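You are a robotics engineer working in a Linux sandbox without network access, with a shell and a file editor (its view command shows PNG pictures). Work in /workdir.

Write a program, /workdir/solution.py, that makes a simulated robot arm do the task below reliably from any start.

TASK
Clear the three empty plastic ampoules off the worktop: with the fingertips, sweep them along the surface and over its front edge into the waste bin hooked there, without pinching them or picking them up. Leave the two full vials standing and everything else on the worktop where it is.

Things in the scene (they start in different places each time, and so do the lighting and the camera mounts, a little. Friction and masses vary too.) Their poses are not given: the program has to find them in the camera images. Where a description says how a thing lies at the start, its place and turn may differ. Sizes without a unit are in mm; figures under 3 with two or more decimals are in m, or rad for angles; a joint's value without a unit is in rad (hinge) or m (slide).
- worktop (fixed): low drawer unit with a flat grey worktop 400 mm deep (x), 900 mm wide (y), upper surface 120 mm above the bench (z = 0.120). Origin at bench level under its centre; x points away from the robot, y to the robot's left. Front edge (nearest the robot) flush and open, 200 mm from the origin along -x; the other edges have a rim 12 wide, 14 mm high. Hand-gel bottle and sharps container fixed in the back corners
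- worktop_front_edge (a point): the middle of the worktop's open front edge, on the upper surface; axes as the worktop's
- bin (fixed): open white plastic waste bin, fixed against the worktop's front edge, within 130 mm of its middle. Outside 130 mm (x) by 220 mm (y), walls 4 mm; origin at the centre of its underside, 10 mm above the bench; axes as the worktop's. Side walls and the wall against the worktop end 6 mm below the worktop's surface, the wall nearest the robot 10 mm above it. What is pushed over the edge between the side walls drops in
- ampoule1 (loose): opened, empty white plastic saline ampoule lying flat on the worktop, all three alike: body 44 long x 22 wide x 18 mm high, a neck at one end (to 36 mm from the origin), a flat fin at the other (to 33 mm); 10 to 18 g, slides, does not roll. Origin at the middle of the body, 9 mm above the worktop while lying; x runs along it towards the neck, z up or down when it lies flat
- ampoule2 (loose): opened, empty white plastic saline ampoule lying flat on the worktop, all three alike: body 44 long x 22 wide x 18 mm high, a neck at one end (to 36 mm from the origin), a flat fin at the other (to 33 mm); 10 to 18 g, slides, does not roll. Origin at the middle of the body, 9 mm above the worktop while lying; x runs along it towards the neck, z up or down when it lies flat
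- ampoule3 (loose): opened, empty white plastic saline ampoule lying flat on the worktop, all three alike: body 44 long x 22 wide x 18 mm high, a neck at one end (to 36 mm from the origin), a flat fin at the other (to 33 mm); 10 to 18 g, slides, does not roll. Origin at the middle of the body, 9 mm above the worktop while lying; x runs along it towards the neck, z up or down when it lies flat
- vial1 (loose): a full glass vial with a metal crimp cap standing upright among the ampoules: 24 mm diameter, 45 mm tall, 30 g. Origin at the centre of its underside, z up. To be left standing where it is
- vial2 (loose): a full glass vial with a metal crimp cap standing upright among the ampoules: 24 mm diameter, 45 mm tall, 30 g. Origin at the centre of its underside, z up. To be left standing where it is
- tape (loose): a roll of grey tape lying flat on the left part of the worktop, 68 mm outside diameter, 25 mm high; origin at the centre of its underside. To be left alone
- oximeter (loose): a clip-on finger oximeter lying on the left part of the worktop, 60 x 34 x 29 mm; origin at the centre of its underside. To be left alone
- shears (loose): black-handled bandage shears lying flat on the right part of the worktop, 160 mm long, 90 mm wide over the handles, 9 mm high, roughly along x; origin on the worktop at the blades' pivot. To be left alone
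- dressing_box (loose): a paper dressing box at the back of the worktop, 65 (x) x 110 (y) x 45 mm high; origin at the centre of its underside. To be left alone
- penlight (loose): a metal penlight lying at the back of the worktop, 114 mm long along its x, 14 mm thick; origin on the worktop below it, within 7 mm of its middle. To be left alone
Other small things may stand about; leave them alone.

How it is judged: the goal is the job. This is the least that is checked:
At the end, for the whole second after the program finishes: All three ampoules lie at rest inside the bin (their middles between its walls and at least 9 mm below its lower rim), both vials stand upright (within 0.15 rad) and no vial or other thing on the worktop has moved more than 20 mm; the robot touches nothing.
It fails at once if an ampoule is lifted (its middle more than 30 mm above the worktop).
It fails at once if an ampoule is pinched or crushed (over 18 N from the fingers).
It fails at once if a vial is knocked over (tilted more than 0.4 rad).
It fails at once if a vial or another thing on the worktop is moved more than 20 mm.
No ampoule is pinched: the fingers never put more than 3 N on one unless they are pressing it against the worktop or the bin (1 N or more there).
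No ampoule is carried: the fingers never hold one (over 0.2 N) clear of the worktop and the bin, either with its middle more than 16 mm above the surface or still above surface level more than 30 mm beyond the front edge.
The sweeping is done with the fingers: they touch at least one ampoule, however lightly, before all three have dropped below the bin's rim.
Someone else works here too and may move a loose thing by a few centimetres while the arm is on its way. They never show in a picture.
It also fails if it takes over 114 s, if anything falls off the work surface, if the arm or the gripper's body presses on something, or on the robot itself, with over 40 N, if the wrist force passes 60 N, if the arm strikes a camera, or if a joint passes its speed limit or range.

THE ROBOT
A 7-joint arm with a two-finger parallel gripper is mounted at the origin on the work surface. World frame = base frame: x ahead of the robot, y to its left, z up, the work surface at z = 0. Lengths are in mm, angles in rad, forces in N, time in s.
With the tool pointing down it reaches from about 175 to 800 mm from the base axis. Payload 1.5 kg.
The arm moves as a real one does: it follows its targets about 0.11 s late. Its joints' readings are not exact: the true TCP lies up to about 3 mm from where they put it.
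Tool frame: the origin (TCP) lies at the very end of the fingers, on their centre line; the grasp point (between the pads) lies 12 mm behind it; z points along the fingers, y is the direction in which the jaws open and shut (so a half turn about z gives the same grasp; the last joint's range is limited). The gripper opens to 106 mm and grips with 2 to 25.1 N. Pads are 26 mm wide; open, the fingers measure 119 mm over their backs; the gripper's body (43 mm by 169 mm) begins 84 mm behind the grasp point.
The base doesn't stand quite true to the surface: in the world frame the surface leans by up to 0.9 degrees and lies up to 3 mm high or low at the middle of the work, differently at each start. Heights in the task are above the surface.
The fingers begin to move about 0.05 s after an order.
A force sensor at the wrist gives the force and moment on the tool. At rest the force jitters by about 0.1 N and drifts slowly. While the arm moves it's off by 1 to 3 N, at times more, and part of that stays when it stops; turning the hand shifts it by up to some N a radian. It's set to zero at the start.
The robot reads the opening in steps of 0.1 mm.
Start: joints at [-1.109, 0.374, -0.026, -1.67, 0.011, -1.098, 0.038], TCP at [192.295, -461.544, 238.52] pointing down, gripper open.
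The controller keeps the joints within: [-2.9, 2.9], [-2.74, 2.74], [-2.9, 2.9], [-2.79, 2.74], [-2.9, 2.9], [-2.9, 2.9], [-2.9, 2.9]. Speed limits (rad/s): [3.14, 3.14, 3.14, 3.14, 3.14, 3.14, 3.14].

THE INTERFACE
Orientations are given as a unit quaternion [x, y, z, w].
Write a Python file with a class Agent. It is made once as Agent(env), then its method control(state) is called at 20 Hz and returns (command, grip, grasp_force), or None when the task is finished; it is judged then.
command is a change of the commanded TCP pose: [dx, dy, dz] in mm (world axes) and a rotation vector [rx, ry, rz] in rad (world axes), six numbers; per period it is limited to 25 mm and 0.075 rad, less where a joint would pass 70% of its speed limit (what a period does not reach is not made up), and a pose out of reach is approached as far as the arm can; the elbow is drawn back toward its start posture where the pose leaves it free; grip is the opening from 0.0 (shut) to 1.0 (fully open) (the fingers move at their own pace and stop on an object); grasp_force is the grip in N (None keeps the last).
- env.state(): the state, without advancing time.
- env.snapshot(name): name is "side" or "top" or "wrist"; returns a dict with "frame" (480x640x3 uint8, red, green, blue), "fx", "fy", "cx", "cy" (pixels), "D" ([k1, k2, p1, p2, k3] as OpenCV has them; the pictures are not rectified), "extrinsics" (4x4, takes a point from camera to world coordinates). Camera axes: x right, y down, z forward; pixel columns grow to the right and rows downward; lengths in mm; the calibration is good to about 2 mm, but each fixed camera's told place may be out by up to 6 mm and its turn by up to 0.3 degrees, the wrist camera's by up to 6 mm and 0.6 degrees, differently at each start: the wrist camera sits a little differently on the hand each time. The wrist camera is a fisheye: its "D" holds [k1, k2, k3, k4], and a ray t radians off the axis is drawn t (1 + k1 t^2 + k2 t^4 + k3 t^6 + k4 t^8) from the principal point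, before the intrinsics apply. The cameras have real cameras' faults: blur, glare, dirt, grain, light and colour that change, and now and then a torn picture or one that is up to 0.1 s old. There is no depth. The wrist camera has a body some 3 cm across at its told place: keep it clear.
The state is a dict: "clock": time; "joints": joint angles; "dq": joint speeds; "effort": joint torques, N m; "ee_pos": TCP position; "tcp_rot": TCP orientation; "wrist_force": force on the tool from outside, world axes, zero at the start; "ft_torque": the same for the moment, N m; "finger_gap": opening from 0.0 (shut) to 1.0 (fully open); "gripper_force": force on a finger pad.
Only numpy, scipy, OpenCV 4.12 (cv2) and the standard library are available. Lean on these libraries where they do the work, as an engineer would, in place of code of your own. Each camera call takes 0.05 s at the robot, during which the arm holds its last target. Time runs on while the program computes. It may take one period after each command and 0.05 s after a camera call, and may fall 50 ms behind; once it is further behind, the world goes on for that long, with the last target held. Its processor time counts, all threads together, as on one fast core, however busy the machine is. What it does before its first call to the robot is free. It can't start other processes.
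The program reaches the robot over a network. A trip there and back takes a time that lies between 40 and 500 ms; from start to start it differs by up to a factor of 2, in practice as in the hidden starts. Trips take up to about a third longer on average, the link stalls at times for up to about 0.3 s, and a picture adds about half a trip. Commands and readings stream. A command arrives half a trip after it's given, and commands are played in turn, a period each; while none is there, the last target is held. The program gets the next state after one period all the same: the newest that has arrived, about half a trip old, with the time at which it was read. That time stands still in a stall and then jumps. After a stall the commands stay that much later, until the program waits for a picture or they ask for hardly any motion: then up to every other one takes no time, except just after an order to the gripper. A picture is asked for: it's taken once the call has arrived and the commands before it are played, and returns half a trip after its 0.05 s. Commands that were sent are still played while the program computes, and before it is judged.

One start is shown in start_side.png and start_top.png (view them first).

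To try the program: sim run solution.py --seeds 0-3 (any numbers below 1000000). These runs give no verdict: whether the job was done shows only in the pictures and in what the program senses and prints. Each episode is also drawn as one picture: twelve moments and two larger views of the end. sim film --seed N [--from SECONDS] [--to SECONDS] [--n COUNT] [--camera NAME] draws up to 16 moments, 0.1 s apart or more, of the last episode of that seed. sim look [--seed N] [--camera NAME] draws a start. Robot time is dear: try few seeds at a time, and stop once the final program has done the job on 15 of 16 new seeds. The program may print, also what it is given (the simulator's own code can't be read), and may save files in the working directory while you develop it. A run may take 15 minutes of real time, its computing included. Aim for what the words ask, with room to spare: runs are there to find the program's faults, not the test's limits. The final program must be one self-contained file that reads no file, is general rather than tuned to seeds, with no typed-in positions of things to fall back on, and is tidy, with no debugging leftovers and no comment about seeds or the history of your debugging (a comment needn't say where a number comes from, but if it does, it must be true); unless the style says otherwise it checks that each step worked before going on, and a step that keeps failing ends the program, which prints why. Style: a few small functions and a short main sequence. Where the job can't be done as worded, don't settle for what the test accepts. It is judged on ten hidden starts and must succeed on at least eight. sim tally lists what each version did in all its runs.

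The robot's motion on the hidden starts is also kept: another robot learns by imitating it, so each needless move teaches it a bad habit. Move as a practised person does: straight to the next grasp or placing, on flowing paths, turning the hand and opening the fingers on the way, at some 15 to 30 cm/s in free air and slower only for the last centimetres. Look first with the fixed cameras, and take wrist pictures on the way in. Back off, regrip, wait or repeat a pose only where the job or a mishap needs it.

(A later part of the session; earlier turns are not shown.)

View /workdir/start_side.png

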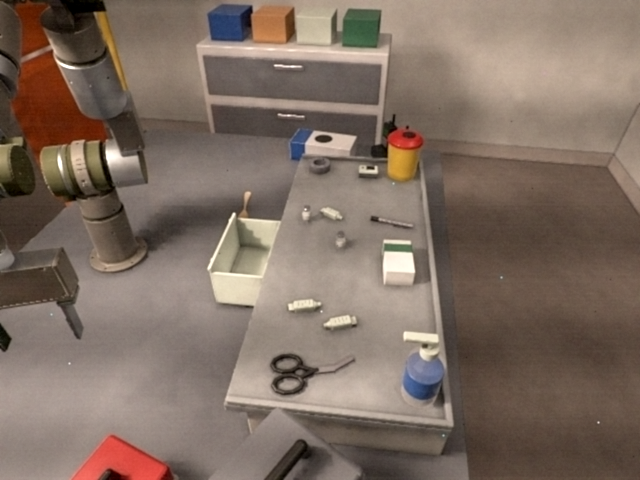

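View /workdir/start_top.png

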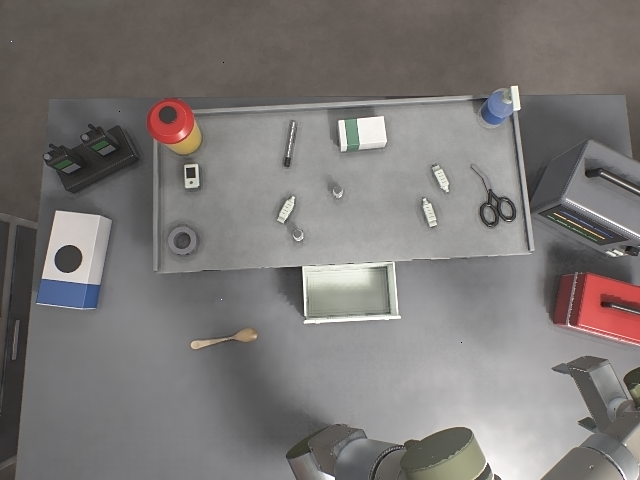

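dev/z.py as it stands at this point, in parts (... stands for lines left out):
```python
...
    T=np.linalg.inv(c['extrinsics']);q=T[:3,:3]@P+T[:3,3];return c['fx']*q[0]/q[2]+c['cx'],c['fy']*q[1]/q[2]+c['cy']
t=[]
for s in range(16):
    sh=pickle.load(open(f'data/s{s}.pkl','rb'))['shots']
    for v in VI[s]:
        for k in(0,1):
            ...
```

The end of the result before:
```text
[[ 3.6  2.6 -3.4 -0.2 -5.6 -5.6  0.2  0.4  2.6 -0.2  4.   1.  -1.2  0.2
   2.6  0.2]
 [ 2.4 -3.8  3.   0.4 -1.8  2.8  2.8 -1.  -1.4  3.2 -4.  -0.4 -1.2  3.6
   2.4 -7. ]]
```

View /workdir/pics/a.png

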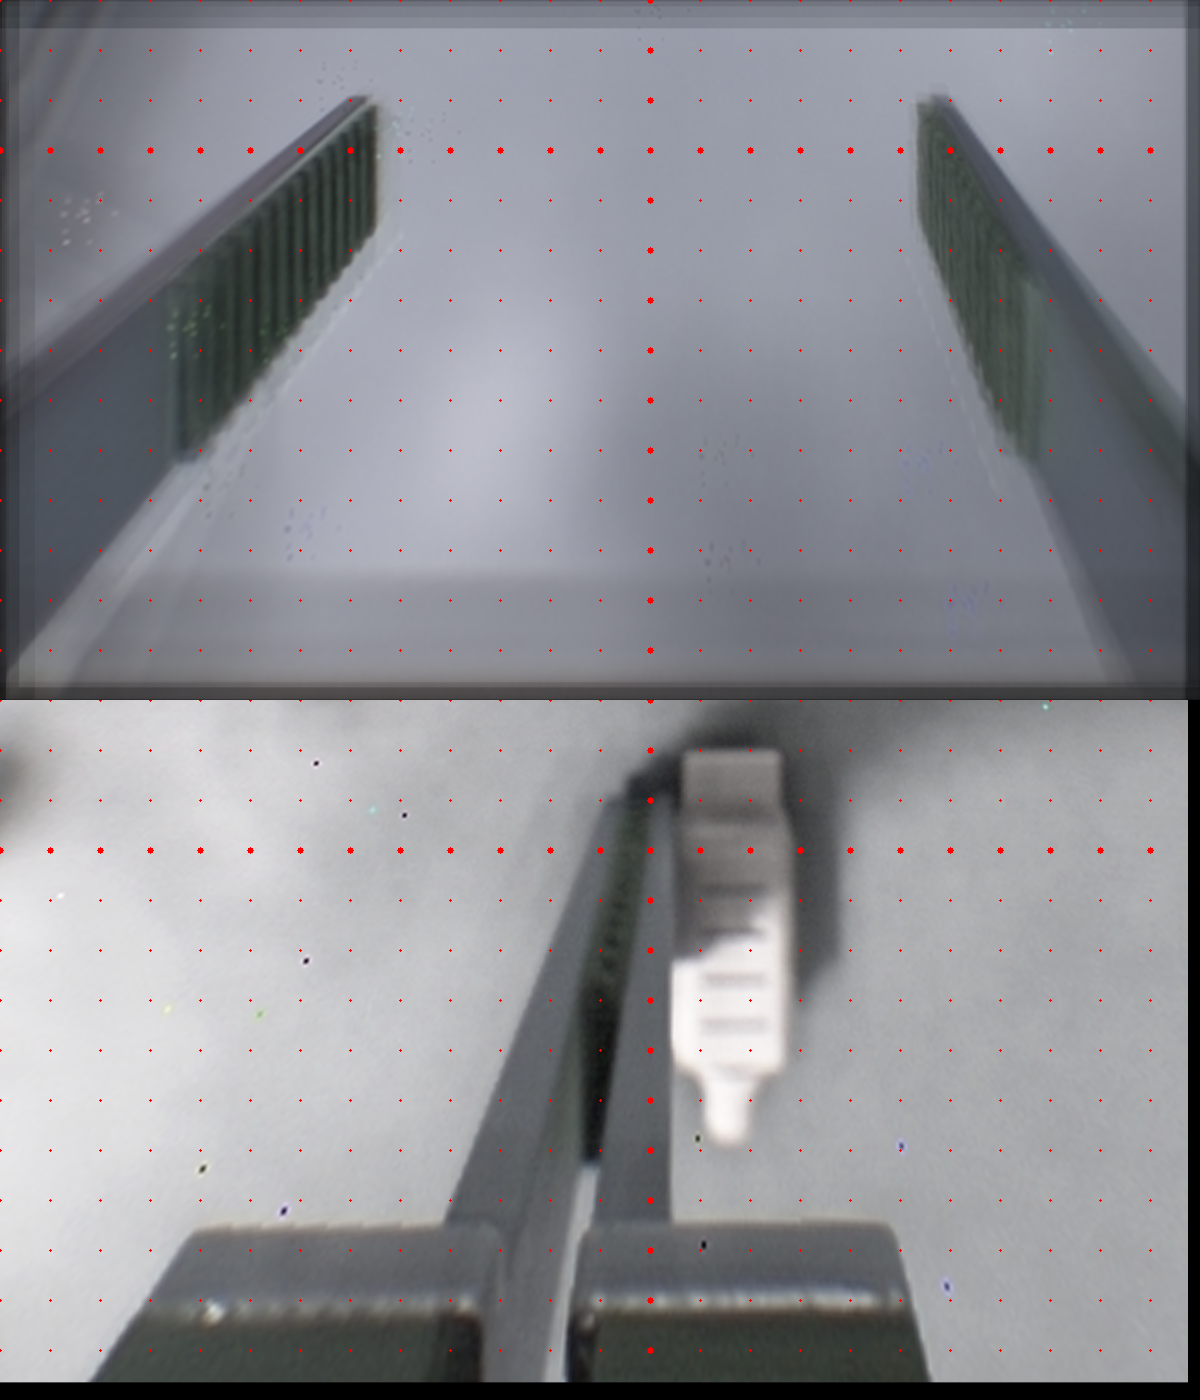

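```bash
cd /workdir; cat > solution.py <<'E'
"""Sweep three empty ampoules off the worktop into the bin with the back of the shut fingers.

The fixed cameras find every thing by its outline. For each ampoule a curved stroke to the bin is
planned round the other things; a wrist picture on the way in corrects it, the fingertips feel for
the surface behind the ampoule, and push it broadside along the stroke.

Places and directions in the horizontal plane are complex numbers x + iy (mm, world frame).
Heights of things are above the worktop.
"""
from collections import deque
from dataclasses import dataclass

import cv2
import numpy as np
from scipy.spatial.transform import Rotation

cv2.setNumThreads(1)

TOP = 120.0                                        # nominal height of the worktop
CORNER, PIXEL, SIZE = 50 - 700j, 2.0, (480, 700)   # the map on which pictures are laid out
PERIOD = 0.05
HOVER = 90.0                                       # fingertips above the worktop between strokes
SKIM = 5.0                                         # fingertips above the worktop during a stroke
CONTACT = 17.5                                     # from the TCP to the middle of a pushed ampoule
STEP, BEND = 16.0, np.radians(10)                  # a stroke's step, and its unit of turn per step
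FREE_SPEED, SWEEP_SPEED, TOUCH_SPEED, TURN_RATE = 280.0, 140.0, 50.0, 1.3


class Mishap(Exception):
    """A step did not work."""


# ---------------------------------------------------------------- shapes

def turn(angle):
    return np.exp(1j * angle)


def spread(half, step):
    return np.arange(-half, half + step / 2, step)


def grid(half_x, half_y, step):
    return spread(half_x, step)[:, None] + 1j * spread(half_y, step)


def oval(rx, ry, centre=0):
    t = np.linspace(0, 2 * np.pi, 17)
    return centre + rx * np.cos(t) + 1j * ry * np.sin(t)


def oblong(x, y):
    return np.array([x + 1j * y, -x + 1j * y, -x - 1j * y, x - 1j * y, x + 1j * y]) / 2


class Shape:
    """Outlines (corners, heights, tone), sampled into edge points with their inward normals.

    Corners run anticlockwise. Tone is 1 if the inside is the lighter, -1 if the darker, 0 if either.
    """

    def __init__(self, *outlines, spacing=6, faces_camera=False):
        self.outlines, self.faces_camera = [corners for corners, _, _ in outlines], faces_camera
        parts = []
        for corners, z, tone in outlines:
            corners, z = np.broadcast_arrays(corners, z)
            along = np.r_[0, np.cumsum(np.hypot(abs(np.diff(corners)), np.diff(z)))]
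            s = np.arange(spacing / 2, along[-1], spacing)
            normals = 1j * turn(np.angle(np.diff(corners)[np.searchsorted(along, s) - 1]))
            parts.append((np.interp(s, along, corners), np.interp(s, along, z), normals, np.full(len(s), tone)))
        self.points, self.heights, self.normals, self.tones = map(np.concatenate, zip(*parts))


AMPOULE = Shape(([22 + 11j, -22 + 11j], 15, 1), ([-22 - 11j, 22 - 11j], 15, 1),
                ([22 - 11j, 28 - 4j, 36 - 4j, 36 + 4j, 28 + 4j, 22 + 11j], 10, 1),
                ([-23 + 9j, -33 + 9j, -33 - 9j, -23 - 9j], 10, 1), spacing=5)
VIAL = Shape((oval(8, 8), 45, -.7), (oval(10.5, 10.5), 43, -.4), (oval(12.5, 12.5)[2:15], 28, .7),
             (oval(12, 12)[5:12], 2, .2), ([.1 + 12j, 12j], [28, 0], .4), ([-12j, .1 - 12j], [0, 28], .4),
             spacing=4, faces_camera=True)
TAPE = Shape((oval(34, 34), 25, 0), (oval(20, 20), 25, -.7), spacing=8)
OXIMETER = Shape((oblong(60, 34), 29, 1), spacing=8)
BOX = Shape((oblong(65, 110), 45, .7), (25j + oblong(65, 27), 45, -1), spacing=14)
PENLIGHT = Shape((oblong(114, 13), 7, 0), (-47 + oblong(20, 14), 7, -1), spacing=10)
SHEARS = Shape(*[(oval(26 + 4 * side, 18 + 4 * side, -56 + y), 6, -side) for y in (23j, -23j) for side in (1, -1)],
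               ([-30 - 16j, -6j, 30 - 5j, 69 + 12j, 65 + 20j, 27 + 5j, 6j, -30 + 16j], 4, 0), spacing=14)
BIN = Shape(([-130 - 111j, 1 - 111j, 1 + 111j, -130 + 111j], -6, 1), ([-131 + 111j, -131 - 111j], 10, 1),
            ([-125 - 105j, -5 - 105j, -5 + 105j, -125 + 105j], -6, -1), ([-125 + 105j, -125 - 105j], 10, -1),
            spacing=30)
WORKTOP = Shape(([450j, -450j], 0, 0), *[([y, 260 + y], 14, 0) for y in (438j, 450j, -438j, -450j)], spacing=20)


@dataclass(eq=False)
class Thing:
    shape: Shape
    place: complex
    yaw: float
    score: float = 0.0

    def world(self, local):
        return self.place + np.asarray(local) * turn(self.yaw)

    def local(self, world):
        return (world - self.place) * turn(-self.yaw)


# ---------------------------------------------------------------- seeing

def to_map(place):
    """Pixel coordinates (column, row) on the map."""
    return np.asarray((place - CORNER) * (1 / PIXEL), np.complex64)[..., None].view(np.float32)


def sample(image, places):
    return cv2.remap(image, to_map(places).reshape(len(places), -1, 2), None, cv2.INTER_LINEAR).reshape(places.shape)


def room(things):
    """Map of the distance to the nearest of the things."""
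    free = np.ones(SIZE[::-1], np.uint8)
    free[0, 0] = 0
    for thing in things:
        for corners in [np.concatenate(thing.shape.outlines)] if thing.shape is AMPOULE else thing.shape.outlines:
            cv2.fillConvexPoly(free, cv2.convexHull(np.int32(to_map(thing.world(corners)).round())), 0)
    return PIXEL * cv2.distanceTransform(free, cv2.DIST_L2, 5)


class View:
    """A picture laid out on a level plane and kept as the directions of its edges."""

    def __init__(self, shot, level=TOP, shift=0j):
        pose, fisheye = shot["extrinsics"], len(shot["D"]) == 4
        self.foot, self.height = complex(*pose[:2, 3]) + shift, pose[2, 3] - level
        column, row = to_map(self.foot)
        lens = np.array([[shot["fx"], 0, shot["cx"]], [0, shot["fy"], shot["cy"]], [0, 0, 1]])
        plan = np.array([[self.height / PIXEL, 0, -column], [0, self.height / PIXEL, -row], [0, 0, -1]])
        maps = (cv2.fisheye if fisheye else cv2).initUndistortRectifyMap(
            lens, shot["D"], pose[:3, :3].copy(), plan, SIZE, cv2.CV_32FC1)
        grey = cv2.cvtColor(shot["frame"], cv2.COLOR_RGB2GRAY)
        if fisheye:
            grey = cv2.blur(cv2.medianBlur(grey, 3), (3, 3))
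        self.grey = cv2.remap(np.float32(grey), *maps, cv2.INTER_LINEAR, borderMode=cv2.BORDER_REPLICATE)
        self.clear = cv2.remap(np.ones_like(grey, np.float32), *maps, cv2.INTER_NEAREST)
        smooth = cv2.GaussianBlur(self.grey, (0, 0), 0.8)
        slope = cv2.Sobel(smooth, -1, 1, 0), cv2.Sobel(smooth, -1, 0, 1)
        strength = cv2.magnitude(*slope)
        faint = 12 + 2.5 * np.median(strength[::4, ::4][self.clear[::4, ::4] > 0])
        self.edges = cv2.merge([part * self.clear / np.sqrt(strength ** 2 + faint ** 2) for part in slope])

    def project(self, place, height):
        """Where the ray through a point meets the plane."""
        return self.foot + (place - self.foot) * self.height / (self.height - height)

    def blank(self, places, heights):
        """Ignore the part of the picture that a body with these corners covers."""
        hull = cv2.convexHull(np.int32(to_map(self.project(places, np.c_[heights])).reshape(-1, 2).round()))
        for image in (self.edges, self.clear):
            cv2.fillConvexPoly(image, hull, 0)
            cv2.polylines(image, [hull], True, 0, 6)

    def shows(self, thing):
        outline = self.project(thing.world(thing.shape.points), thing.shape.heights)
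        return sample(self.clear, outline).mean() > .7 and abs(thing.place - self.foot) < 1.4 * self.height

    def match(self, shape, places, yaw):
        """How well the picture's edges follow the shape's outlines at each place (at most 1)."""
        heading = np.complex64(turn(np.angle(places - self.foot) if shape.faces_camera else np.array(yaw)))
        scale = np.float32(self.height / (self.height - shape.heights) / PIXEL)
        pixels = np.complex64(places - self.foot)[..., None] * scale
        pixels += heading[..., None] * np.complex64(shape.points * scale) + np.complex64((self.foot - CORNER) / PIXEL)
        edges = cv2.remap(self.edges, pixels.view(np.float32).reshape(len(places), -1, 2), None, cv2.INTER_LINEAR)
        edges = edges.view(np.complex64).reshape(pixels.shape)
        signed = np.einsum("...k,k", edges, np.complex64(shape.tones / shape.normals))
        either = np.einsum("...k,k", edges * edges, np.complex64((1 - abs(shape.tones)) / shape.normals ** 2))
        return (signed / heading + either / heading ** 2).real / len(shape.points)


def match(views, shape, places, yaws):
    """Best score and yaw at each place of a grid. A second view counts less and may be 10 mm out."""
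    scores = np.array([views[0].match(shape, places, yaw) for yaw in yaws])
    if len(views) > 1:
        slack = np.ones((2 * round(10 / abs(places[0, 1] - places[0, 0])) + 1,) * 2)
        second = [views[1].match(shape, places, yaw) for yaw in yaws]
        scores = .65 * scores + [.3 * cv2.dilate(s, slack) + .05 * s for s in second]
    return scores.max(axis=0), np.asarray(yaws)[scores.argmax(axis=0)]


def find(views, shape, places, yaws=(0,), others=(), count=1):
    """The best fits of a shape on a grid of places, apart from the other things and from each other."""
    scores, best_yaws = match(views, shape, places, yaws)
    if others:
        scores[sample(room(others), places) < 14] = -1
    nudges = np.linspace(-.6, .6, 9) * (yaws[1] - yaws[0]) if len(yaws) > 1 else np.zeros(1)
    nudges = np.r_[nudges, nudges + np.pi] if shape is AMPOULE else nudges
    fits = []
    for _ in range(count + 1):
        best = scores.argmax()
        near = places.flat[best] + grid(5, 5, 1)
        fine, fine_yaws = match(views, shape, near, best_yaws.flat[best] + nudges)
        fits.append(Thing(shape, near.flat[fine.argmax()], fine_yaws.flat[fine.argmax()], fine.max()))
        scores[abs(places - places.flat[best]) < (12 if count == 1 else 40)] = -1
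    return sorted(fits, key=lambda fit: -fit.score)[:count]


def wrist_camera_error(shot, hand, level):
    """How far the wrist camera sits from its told place (hand axes), judged by the open fingertips."""
    view = View(shot, level)
    left = np.array([13 + 61.5j, 13 + 59.5j, 13 + 53j, -13 + 53j, -13 + 53j]), np.array([35, 0, 1.5, 1.5, 35])
    fingers = (left[0][::-1], left[1][::-1]), (left[0].conj(), left[1])
    tips = Shape(*[(hand.local(view.project(hand.world(c), z)), 0, -.5) for c, z in fingers], spacing=2)
    fit, = find([view], tips, hand.world(grid(8, 8, 1)), [hand.yaw])
    return -hand.local(fit.place) if fit.score > .3 else 0j


class Scene:
    """What is known of the worktop and the things on it."""

    TURNS = spread(np.pi, np.pi / 8)[1:]

    def __init__(self, views):
        self.bin, = find(views, BIN, 470 + grid(100, 220, 4), spread(.16, .04))
        self.top, = find(views, WORKTOP, self.bin.world(grid(4, 140, 4)), self.bin.yaw + spread(.02, .02))
        self.bin.yaw = self.top.yaw
        self.things = []
        for shape, middle, half_x, half_y, yaws in (
                (BOX, 300, 64, 280, spread(.6, .2)), (TAPE, 170 + 340j, 148, 88, spread(0, 1)),
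                (OXIMETER, 170 + 340j, 148, 88, spread(1.5, .3)), (SHEARS, 170 - 340j, 120, 80, spread(.6, .15)),
                (PENLIGHT, 300, 64, 280, spread(.9, .15))):
            places = self.top.world(middle + grid(half_x, half_y, 4))
            self.things += find(views, shape, places, self.top.yaw + yaws, self.things)
        self.vials, self.ampoules = [], []
        self.ampoules = self.find_ampoules(views)
        self.vials = self.find_vials(views)

    def find_ampoules(self, views):
        places = self.top.world(148 + grid(140, 360, 4))
        fits = find(views, AMPOULE, places, self.TURNS, self.things, count=3)
        return [fit for fit in fits if fit.score > .53]

    def find_vials(self, views):
        others = self.things + self.ampoules
        for view in views:
            for thing in others:
                view.blank(thing.world(thing.shape.points), [0, thing.shape.heights.max()])
        return find(views, VIAL, self.top.world(150 + grid(132, 360, 3)), others=others, count=2)

    def update(self, view):
        """Correct the places of the things in a wrist picture; return those that were recognised."""
        seen = []
        for thing in filter(view.shows, self.things + self.ampoules):
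            yaws = self.TURNS if thing.shape is AMPOULE else thing.yaw + spread(.3, .15) * (thing.shape is not TAPE)
            others = [other for other in self.things + self.ampoules if other is not thing]
            fit, = find([view], thing.shape, thing.place + grid(56, 56, 4), yaws, others)
            if fit.score > .53:
                thing.place, thing.yaw, thing.score = fit.place, fit.yaw, fit.score
                seen.append(thing)
        for fit in self.find_vials([view]):
            if fit.score > .3 and view.shows(fit):
                self.vials = [vial for vial in self.vials if abs(vial.place - fit.place) > 60] + [fit]
        return seen


# ---------------------------------------------------------------- planning

@dataclass
class Stroke:
    """The ampoule's places and headings along one push, and where the fingers come down."""
    ampoule: Thing
    places: np.ndarray
    headings: np.ndarray
    landing: complex
    cost: float
    reaches_bin: bool


class Costs:
    """What it costs, in mm of travel, to have an ampoule and the fingers behind it at a pose."""

    def __init__(self, scene, ampoule):
        others = [other for other in scene.ampoules if other is not ampoule]
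        self.scene, self.room = scene, np.minimum(room(scene.things + others), room(scene.vials) - 5)

    def finger_room(self, tcp, ahead):
        fingers = sample(self.room, tcp[:, None] + ahead[:, None] * np.array([8j, -8j])).min(axis=1) - 7
        body = self.scene.top.local(tcp[:, None] + ahead[:, None] * np.array([70, -70, 80j, -80j]))
        from_corner = np.hypot(400 - body.real, 450 - abs(body.imag)).min(axis=1)
        return np.minimum(fingers, from_corner - 160)  # the back corners hold tall things

    def landing(self, place, ahead):
        tcp = place - ahead * (CONTACT + 4)
        on_top = self.scene.bin.local(tcp).real > 4
        return np.where(on_top, 1.5 * np.maximum(12 - self.finger_room(tcp, ahead), 0) ** 2, np.inf)

    def step(self, place, ahead):
        body = place[:, None] + ahead[:, None] * np.array([-26j, -9j, 9j, 26j])
        free = np.minimum(sample(self.room, body).min(axis=1) - 11, self.finger_room(place - ahead * CONTACT, ahead) + 8)
        local, outward = self.scene.bin.local(place), -(ahead * turn(-self.scene.bin.yaw)).real
        at_bin = (abs(local.imag) < 62) & (outward > .7)
        brink = np.where(at_bin, (local.real < 20) * np.maximum(abs(local.imag) - 30, 0) / 4,
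                         np.maximum(45 - local.real, 0))
        cost = STEP + 60 * np.exp((8 - np.maximum(free, -20)) / 7) + brink ** 2 / 10
        return np.where((free > 1) & (at_bin | (local.real > 20)), cost, np.inf)


def plan(scene, ampoule, hand):
    """The first stroke of the cheapest way to the bin, or None: A* over poses, a batch at a time.

    An ampoule pushed broadside follows curves like a car. Changing to its other side costs a new stroke.
    """
    costs, first = Costs(scene, ampoule), ampoule.yaw + np.pi / 2
    bends, lengths = np.array([0, 1, -1, 2, -2, 18]), np.array([1, 1, 1, 1, 1, 0]) * STEP
    place, heading, bend, parent = np.full(2, ampoule.place), np.array([0, 18]), np.zeros(2, int), np.full(2, -1)
    ahead = turn(first + BEND * heading)
    cost = costs.landing(place, ahead) + abs(place - ahead * CONTACT - hand)
    queue, cheapest = np.arange(2), np.full((64, 128, 36), np.inf)
    while len(queue):
        local = scene.bin.local(place[queue])
        rank = cost[queue] + 1.2 * np.hypot(np.maximum(local.real, 0), np.maximum(abs(local.imag) - 40, 0))
        order = np.argsort(rank)[:np.isfinite(rank).sum()]
        queue, done = queue[order], local.real[order] <= 0
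        if done[:1].any():
            break
        batch = np.flatnonzero(~done)[:400]
        source, move = np.repeat(queue[batch], 6), np.tile(np.arange(6), len(batch))
        queue = np.delete(queue, batch)
        if not len(source):
            continue
        new_heading = heading[source] + bends[move]
        new_place = place[source] + lengths[move] * turn(first + BEND * (heading[source] + bends[move] / 2))
        ahead, new_bend = turn(first + BEND * new_heading), bends[move] % 18 - 18 * (bends[move] < 0)
        steering = 2 * new_bend ** 2 + 3 * abs(new_bend - bend[source])
        new_cost = cost[source] + np.where(lengths[move] > 0, costs.step(new_place, ahead) + steering,
                                           500 + costs.landing(new_place, ahead))
        local = scene.top.local(new_place) + 32 + 512j
        cell = np.ravel_multi_index((np.int32(local.real / 8), np.int32(local.imag / 8), new_heading % 36),
                                    cheapest.shape, mode="clip")
        better = new_cost < cheapest.flat[cell]
        np.minimum.at(cheapest.reshape(-1), cell, new_cost)
        keep = better & (new_cost == cheapest.flat[cell])
        queue = np.r_[queue, len(place) + np.arange(keep.sum())]
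        place, heading, bend, parent, cost = (np.r_[old, new[keep]] for old, new in (
            (place, new_place), (heading, new_heading), (bend, new_bend), (parent, source), (cost, new_cost)))
    else:
        return None
    way = [queue[0]]
    while parent[way[0]] >= 0:
        way.insert(0, parent[way[0]])
    strokes = np.split(way, np.flatnonzero(np.diff(place[way]) == 0) + 1)
    places, headings = place[strokes[0]], first + BEND * heading[strokes[0]]
    gaps, ahead = np.arange(3., 11), np.full(8, turn(headings[0]))
    landings = places[0] - ahead * (CONTACT + gaps)
    free = np.minimum(costs.finger_room(landings, ahead), scene.bin.local(landings).real)
    return Stroke(ampoule, places, headings, landings[np.minimum(gaps, free).argmax()], cost[way[-1]], len(strokes) == 1)


def next_stroke(scene, hand):
    """The stroke that adds least to the travel that its ampoule needs anyway."""
    strokes = [stroke for ampoule in scene.ampoules if (stroke := plan(scene, ampoule, hand))]
    if not strokes:
        raise Mishap("no ampoule has a free way to the bin")
    return min(strokes, key=lambda stroke: stroke.cost - abs(stroke.places[0] - scene.bin.place))


def hand_yaws(stroke, yaw):
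    """Hand yaws that face a finger's back along the stroke, within the last joint's range and nearest to yaw."""
    options = stroke.headings + np.pi * (np.arange(-6, 6)[:, None] + .5)
    beyond = np.maximum(abs(options - np.angle(stroke.places)).max(axis=1) - 2.6, 0)
    return options[np.argmin(100 * beyond + abs(options[:, 0] - yaw))]


class Surface:
    """The worktop's height as the arm measures it: a slightly leaning plane, learnt from touches."""

    def __init__(self):
        self.touches = []

    def level(self, place):
        """The likeliest height at a place, and its standard deviation."""
        places = np.array([place] + [p for p, _ in self.touches]) - 600
        lean, arm = .007 ** 2 * np.outer(places, places.conj()).real, np.exp(-(abs(places[:, None] - places) / 300) ** 2)
        spread_ = 2.5 ** 2 + lean + arm + .1 * np.eye(len(places))
        weights = np.linalg.solve(spread_[1:, 1:], spread_[0, 1:])
        return TOP + weights @ [z - TOP for _, z in self.touches], np.sqrt(spread_[0, 0] - weights @ spread_[0, 1:])


# ---------------------------------------------------------------- moving

def pose_of(state):
    """x, y, z and yaw of the downward hand."""
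    axes = Rotation.from_quat(state["tcp_rot"]).as_matrix()
    return np.r_[state["ee_pos"], np.arctan2(axes[1, 0], axes[0, 0])]


class Arm:
    """Yields commands for straight moves, which a sliding mean rounds into one flowing path."""

    WINDOW = np.hanning(11)[1:-1]

    def __init__(self, state):
        self.state = state
        self.trail = deque([pose_of(state)] * len(self.WINDOW), len(self.WINDOW))
        self.unloaded = np.array(state["wrist_force"])

    @property
    def place(self):
        return complex(*self.trail[-1][:2])

    @property
    def yaw(self):
        return self.trail[-1][3]

    @property
    def load(self):
        return self.state["wrist_force"] - self.unloaded

    def send(self, pose):
        before = np.average(self.trail, axis=0, weights=self.WINDOW)
        self.trail.append(pose)
        dx, dy, dz, dyaw = np.average(self.trail, axis=0, weights=self.WINDOW) - before
        return np.array([dx, dy, dz, 0, 0, dyaw]), 0.0, 5.0

    def move(self, *legs, limit=30):
        """Go along legs (place, z, yaw, speed); a load above the limit is a mishap."""
        poses = np.array([self.trail[-1]] + [(place.real, place.imag, z, yaw) for place, z, yaw, _ in legs])
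        steps = np.diff(poses, axis=0)
        times = np.maximum(np.linalg.norm(steps[:, :3], axis=1) / [leg[3] for leg in legs], abs(steps[:, 3]) / TURN_RATE)
        times = np.r_[0, np.cumsum(times)]
        for time in np.linspace(0, times[-1], int(np.ceil(times[-1] / PERIOD)) + 1)[1:]:
            yield self.send(np.array([np.interp(time, times, axis) for axis in poses.T]))
            if np.linalg.norm(self.load) > limit:
                raise Mishap("the hand ran into something")

    def rest(self):
        for _ in range(len(self.WINDOW) + 1):
            yield self.send(self.trail[-1])

    def touch(self, place, yaw, level, doubt):
        """Set the fingertips down and return the surface's height. The target never leads them by over 5 mm."""
        ceiling = level + 2 * doubt
        yield from self.move((place, ceiling + 35, yaw, 200), (place, ceiling + 8, yaw, 130), (place, ceiling - 4, yaw, 60))
        deadline = self.state["clock"] + 5
        while self.load[2] < 4 or self.state["ee_pos"][2] > ceiling + 6:
            z = self.state["ee_pos"][2]
            if self.load[2] > 8 or z < level - 4 * doubt - 3 or self.state["clock"] > deadline:
                raise Mishap("the fingertips did not land on the worktop")
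            yield self.send(np.r_[place.real, place.imag, min(z, ceiling) - 5, yaw])
        return self.state["ee_pos"][2]


# ---------------------------------------------------------------- the job

class Agent:
    def __init__(self, env):
        self.env, self.arm, self.surface = env, Arm(env.state()), Surface()
        self.scene, self.camera_error = None, 0j
        self.script = self.run()

    def control(self, state):
        self.arm.state = state
        return next(self.script, None)

    def fixed_views(self):
        return [View(self.env.snapshot(name)) for name in ("top", "side")]

    def survey(self):
        for _ in range(4):
            self.scene = Scene(self.fixed_views())
            if self.scene.bin.score > .3 and len(self.scene.ampoules) == 3:
                break
        if self.scene.bin.score < .3 or not self.scene.ampoules:
            raise Mishap("the bin or the ampoules cannot be seen")
        x, y, z, yaw = pose_of(self.arm.state)
        self.camera_error = wrist_camera_error(self.env.snapshot("wrist"), Thing(None, complex(x, y), yaw), z)

    def wrist_view(self):
        """Come to rest and take a wrist picture, with the hand itself blanked out."""
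        yield from self.arm.rest()
        shot = self.env.snapshot("wrist")
        self.arm = Arm(self.env.state())
        hand, level = Thing(None, self.arm.place, self.arm.yaw), self.surface.level(self.arm.place)[0]
        view = View(shot, level, self.camera_error * turn(hand.yaw))
        for size, heights in (((26, 16), [0, 85]), ((24, 76), [87]), ((42, 176), [104])):
            view.blank(hand.world(oblong(*size)), self.arm.state["ee_pos"][2] - level + np.array(heights))
        return view

    def approach(self):
        """Go above the next ampoule and plan its stroke from a wrist picture."""
        stroke = next_stroke(self.scene, self.arm.place)
        for _ in range(3):
            yield from self.arm.move((stroke.landing, TOP + HOVER, hand_yaws(stroke, self.arm.yaw)[0], FREE_SPEED))
            view = yield from self.wrist_view()
            if stroke.ampoule not in self.scene.update(view):
                continue
            stroke = plan(self.scene, stroke.ampoule, self.arm.place) or next_stroke(self.scene, self.arm.place)
            if abs(stroke.landing - self.arm.place) < 70 and abs(hand_yaws(stroke, self.arm.yaw)[0] - self.arm.yaw) < 1:
                return stroke, view
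        self.scene.ampoules.remove(stroke.ampoule)
        raise Mishap("the ampoule is not where it was seen")

    def sweep(self, stroke, view):
        """Come down behind the ampoule and push it along the stroke."""
        yaws = hand_yaws(stroke, self.arm.yaw)
        level, doubt = self.surface.level(stroke.landing)
        felt = yield from self.arm.touch(stroke.landing, yaws[0], level, doubt)
        self.surface.touches.append((stroke.landing, felt))
        parallax = (stroke.places[0] - view.foot) * (level - felt) / view.height
        path = stroke.places + parallax - CONTACT * turn(stroke.headings)
        if stroke.reaches_bin:
            outward = -np.cos(stroke.headings[-1] - self.scene.bin.yaw)
            beyond = (self.scene.bin.local(path[-1]).real + 10) / outward
            path, yaws = np.r_[path, path[-1] + beyond * turn(stroke.headings[-1])], np.r_[yaws, yaws[-1]]
        legs = [(p, self.surface.level(p)[0] + SKIM, yaw, SWEEP_SPEED) for p, yaw in zip(path, yaws)]
        legs[0] = legs[0][:3] + (TOUCH_SPEED,)
        yield from self.arm.move((stroke.landing, felt + SKIM, yaws[0], TOUCH_SPEED), limit=np.inf)
        yield from self.arm.move(*legs)
        stroke.ampoule.place, stroke.ampoule.yaw = stroke.places[-1], stroke.headings[-1] + np.pi / 2
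        if stroke.reaches_bin:
            self.scene.ampoules.remove(stroke.ampoule)

    def rise(self, aside=0j):
        yield from self.arm.move((self.arm.place + aside, TOP + HOVER, self.arm.yaw, FREE_SPEED), limit=np.inf)

    def check_gone(self, stroke):
        """Rise and make sure that the ampoule was not left on the worktop."""
        yield from self.rise()
        view = yield from self.wrist_view()
        places = self.scene.bin.world(112 + grid(108, 160, 4))
        fit, = find([view], AMPOULE, places, Scene.TURNS, self.scene.things + self.scene.ampoules)
        if fit.score > .6 and abs(stroke.places - fit.place).min() < 60:
            self.scene.ampoules.append(fit)
            raise Mishap("the ampoule slipped off the fingers")

    def worktop_is_clear(self):
        """Draw the hand out of the fixed cameras' way and look for ampoules."""
        yield from self.rise(self.scene.bin.world(-110) - self.arm.place)
        yield from self.arm.rest()
        self.scene.ampoules = self.scene.find_ampoules(self.fixed_views())
        return not self.scene.ampoules

    def run(self):
        try:
            self.survey()
        except Mishap as mishap:
            return print("Stopped:", mishap)
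        mishaps = 0
        while self.scene.ampoules or not (yield from self.worktop_is_clear()):
            if mishaps > 3 or self.arm.state["clock"] > 95:
                return print("Stopped: out of", "tries" if mishaps > 3 else "time")
            try:
                stroke, view = yield from self.approach()
                yield from self.sweep(stroke, view)
                if not stroke.reaches_bin:
                    yield from self.rise()
                elif self.scene.ampoules:
                    yield from self.check_gone(stroke)
            except Mishap as mishap:
                print("Mishap:", mishap)
                mishaps += 1
                yield from self.rise()
                yield from self.arm.rest()
        print("Done: no ampoule is left on the worktop")
E
cat > dev/viz.py <<'E'
import sys; sys.path.insert(0,'/workdir')
from solution import *
def draw(v,things,strokes=(),k=1.6):
    im=cv2.cvtColor(cv2.resize(np.clip(v.grey*(.6+.4*v.clear),0,255).astype('u1'),None,fx=k,fy=k,interpolation=cv2.INTER_CUBIC),cv2.COLOR_GRAY2BGR)
    px=lambda p:np.int32(((to_map(np.asarray(p))+.5)*k-.5).round())
    for t in things:
        yaw=np.angle(t.place-v.foot) if t.shape.faces_camera else t.yaw
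        for p in px(v.project(t.place+t.shape.points*turn(yaw),t.shape.heights)):
            cv2.circle(im,tuple(map(int,p)),1,(0,0,255) if t.shape is VIAL else (255,0,0) if t.shape is AMPOULE else (0,160,0),-1)
    for s in strokes:
        c=(255,0,255) if s.reaches_bin else (0,140,255)
        for o in(0,35j,-35j): cv2.polylines(im,[px(s.places+o*turn(s.headings))],False,c,2 if o==0 else 1)
        cv2.polylines(im,[px(s.landing+oblong(13,26)*turn(s.headings[0]))],False,(0,255,255),1)
    return np.ascontiguousarray(im.transpose(1,0,2)[::-1,::-1][int(50*k):int(360*k),int(80*k):int(620*k)])
E
cat > dev/t2.py <<'E'
import pickle,time
from viz import *
ims=[];SC=[]
for s in range(16):
    d=pickle.load(open(f'data/s{s}.pkl','rb'));sh=d['shots']; t=time.time()
    vs=[View(sh[0][1]),View(sh[1][1])]; sc=Scene(vs); t1=time.time(); SC.append(pickle.dumps(sc))
    x,y,z,yaw=pose_of(d['state']); e=wrist_camera_error(sh[-1][1],Thing(None,complex(x,y),yaw),z)
    all_=[sc.bin,sc.top]+sc.things+sc.vials+sc.ampoules; st=[];hand=complex(x,y); t2=time.time();n=0
    while sc.ampoules and len(st)<6:
        n+=len(sc.ampoules)
        try:k=next_stroke(sc,hand)
        except Mishap: print('NO PLAN');break
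        st.append(k); hand=k.places[-1]
        sc.ampoules.remove(k.ampoule)
        if not k.reaches_bin: sc.ampoules.append(Thing(AMPOULE,k.places[-1],k.headings[-1]+np.pi/2))
    print(s,'%.2f %.3f'%(t1-t,(time.time()-t2)/n),np.round(e,1),[int(k.cost) for k in st],[round(float(a.score),2) for a in all_])
    ims.append(draw(View(sh[0][1]),all_,st))
for g in (0,1): cv2.imwrite(f'pics/t{g}.png',np.vstack([np.hstack(ims[i:i+2]) for i in range(8*g,8*g+8,2)]))
E
python3 dev/t2.py
```

View /workdir/pics/t0.png

View /workdir/pics/t1.png

```text
0 1.48 0.051 (5+3j) [1015, 272, 516] [0.7, 0.8, 0.75, 0.63, 0.81, 0.76, 0.76, 0.36, 0.34, 0.89, 0.86, 0.84]
1 0.92 0.050 (4.1-4.6j) [1039, 527, 763] [0.75, 0.65, 0.5, 0.63, 0.79, 0.46, 0.64, 0.41, 0.41, 0.85, 0.81, 0.73]
2 0.86 0.084 (5+3j) [773, 470, 952] [0.88, 0.79, 0.65, 0.62, 0.9, 0.62, 0.79, 0.37, 0.34, 0.92, 0.92, 0.89]
3 0.88 0.052 (-0+2j) [753, 489, 526] [0.62, 0.86, 0.78, 0.65, 0.83, 0.7, 0.79, 0.22, 0.21, 0.93, 0.93, 0.91]
4 0.87 0.071 (-2-0j) [878, 508, 711] [0.75, 0.81, 0.76, 0.68, 0.84, 0.73, 0.77, 0.4, 0.37, 0.92, 0.91, 0.89]
5 1.23 0.049 (-3+2j) [683, 268, 409] [0.7, 0.69, 0.73, 0.74, 0.74, 0.67, 0.83, 0.38, 0.35, 0.89, 0.87, 0.75]
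6 1.14 0.065 (2+1j) [890, 484, 612] [0.66, 0.68, 0.72, 0.62, 0.84, 0.69, 0.73, 0.41, 0.39, 0.86, 0.86, 0.83]
7 0.85 0.059 (2-1j) [729, 519, 576] [0.7, 0.88, 0.74, 0.62, 0.79, 0.71, 0.71, 0.46, 0.4, 0.92, 0.91, 0.75]
8 0.89 0.154 (4-3j) [943, 556, 701] [0.86, 0.78, 0.74, 0.69, 0.72, 0.73, 0.75, 0.45, 0.37, 0.93, 0.92, 0.88]
9 0.95 0.078 (2+3j) [949, 366, 609] [0.44, 0.59, 0.58, 0.54, 0.67, 0.65, 0.63, 0.22, 0.19, 0.81, 0.77, 0.61]
10 1.16 0.069 (5-3j) [642, 415, 462] [0.67, 0.79, 0.63, 0.5, 0.79, 0.67, 0.76, 0.48, 0.48, 0.85, 0.84, 0.79]
11 1.29 0.066 (6+2j) [805, 306, 723] [0.47, 0.64, 0.28, 0.68, 0.74, 0.69, 0.28, 0.29, 0.1, 0.89, 0.84, 0.55]
12 1.11 0.099 (-0.4-0.9j) [707, 534, 907] [0.71, 0.82, 0.77, 0.58, 0.8, 0.76, 0.78, 0.52, 0.42, 0.91, 0.88, 0.87]
13 1.89 0.076 (2+4j) [1063, 468, 529] [0.62, 0.72, 0.7, 0.56, 0.86, 0.63, 0.66, 0.29, 0.17, 0.85, 0.77, 0.66]
14 0.91 0.077 (4+3j) [986, 661, 892] [0.53, 0.82, 0.67, 0.51, 0.72, 0.67, 0.64, 0.34, 0.27, 0.86, 0.85, 0.84]
15 0.77 0.133 (1-5j) [762, 754, 704] [0.77, 0.84, 0.77, 0.7, 0.82, 0.67, 0.73, 0.47, 0.31, 0.93, 0.93, 0.92]
```

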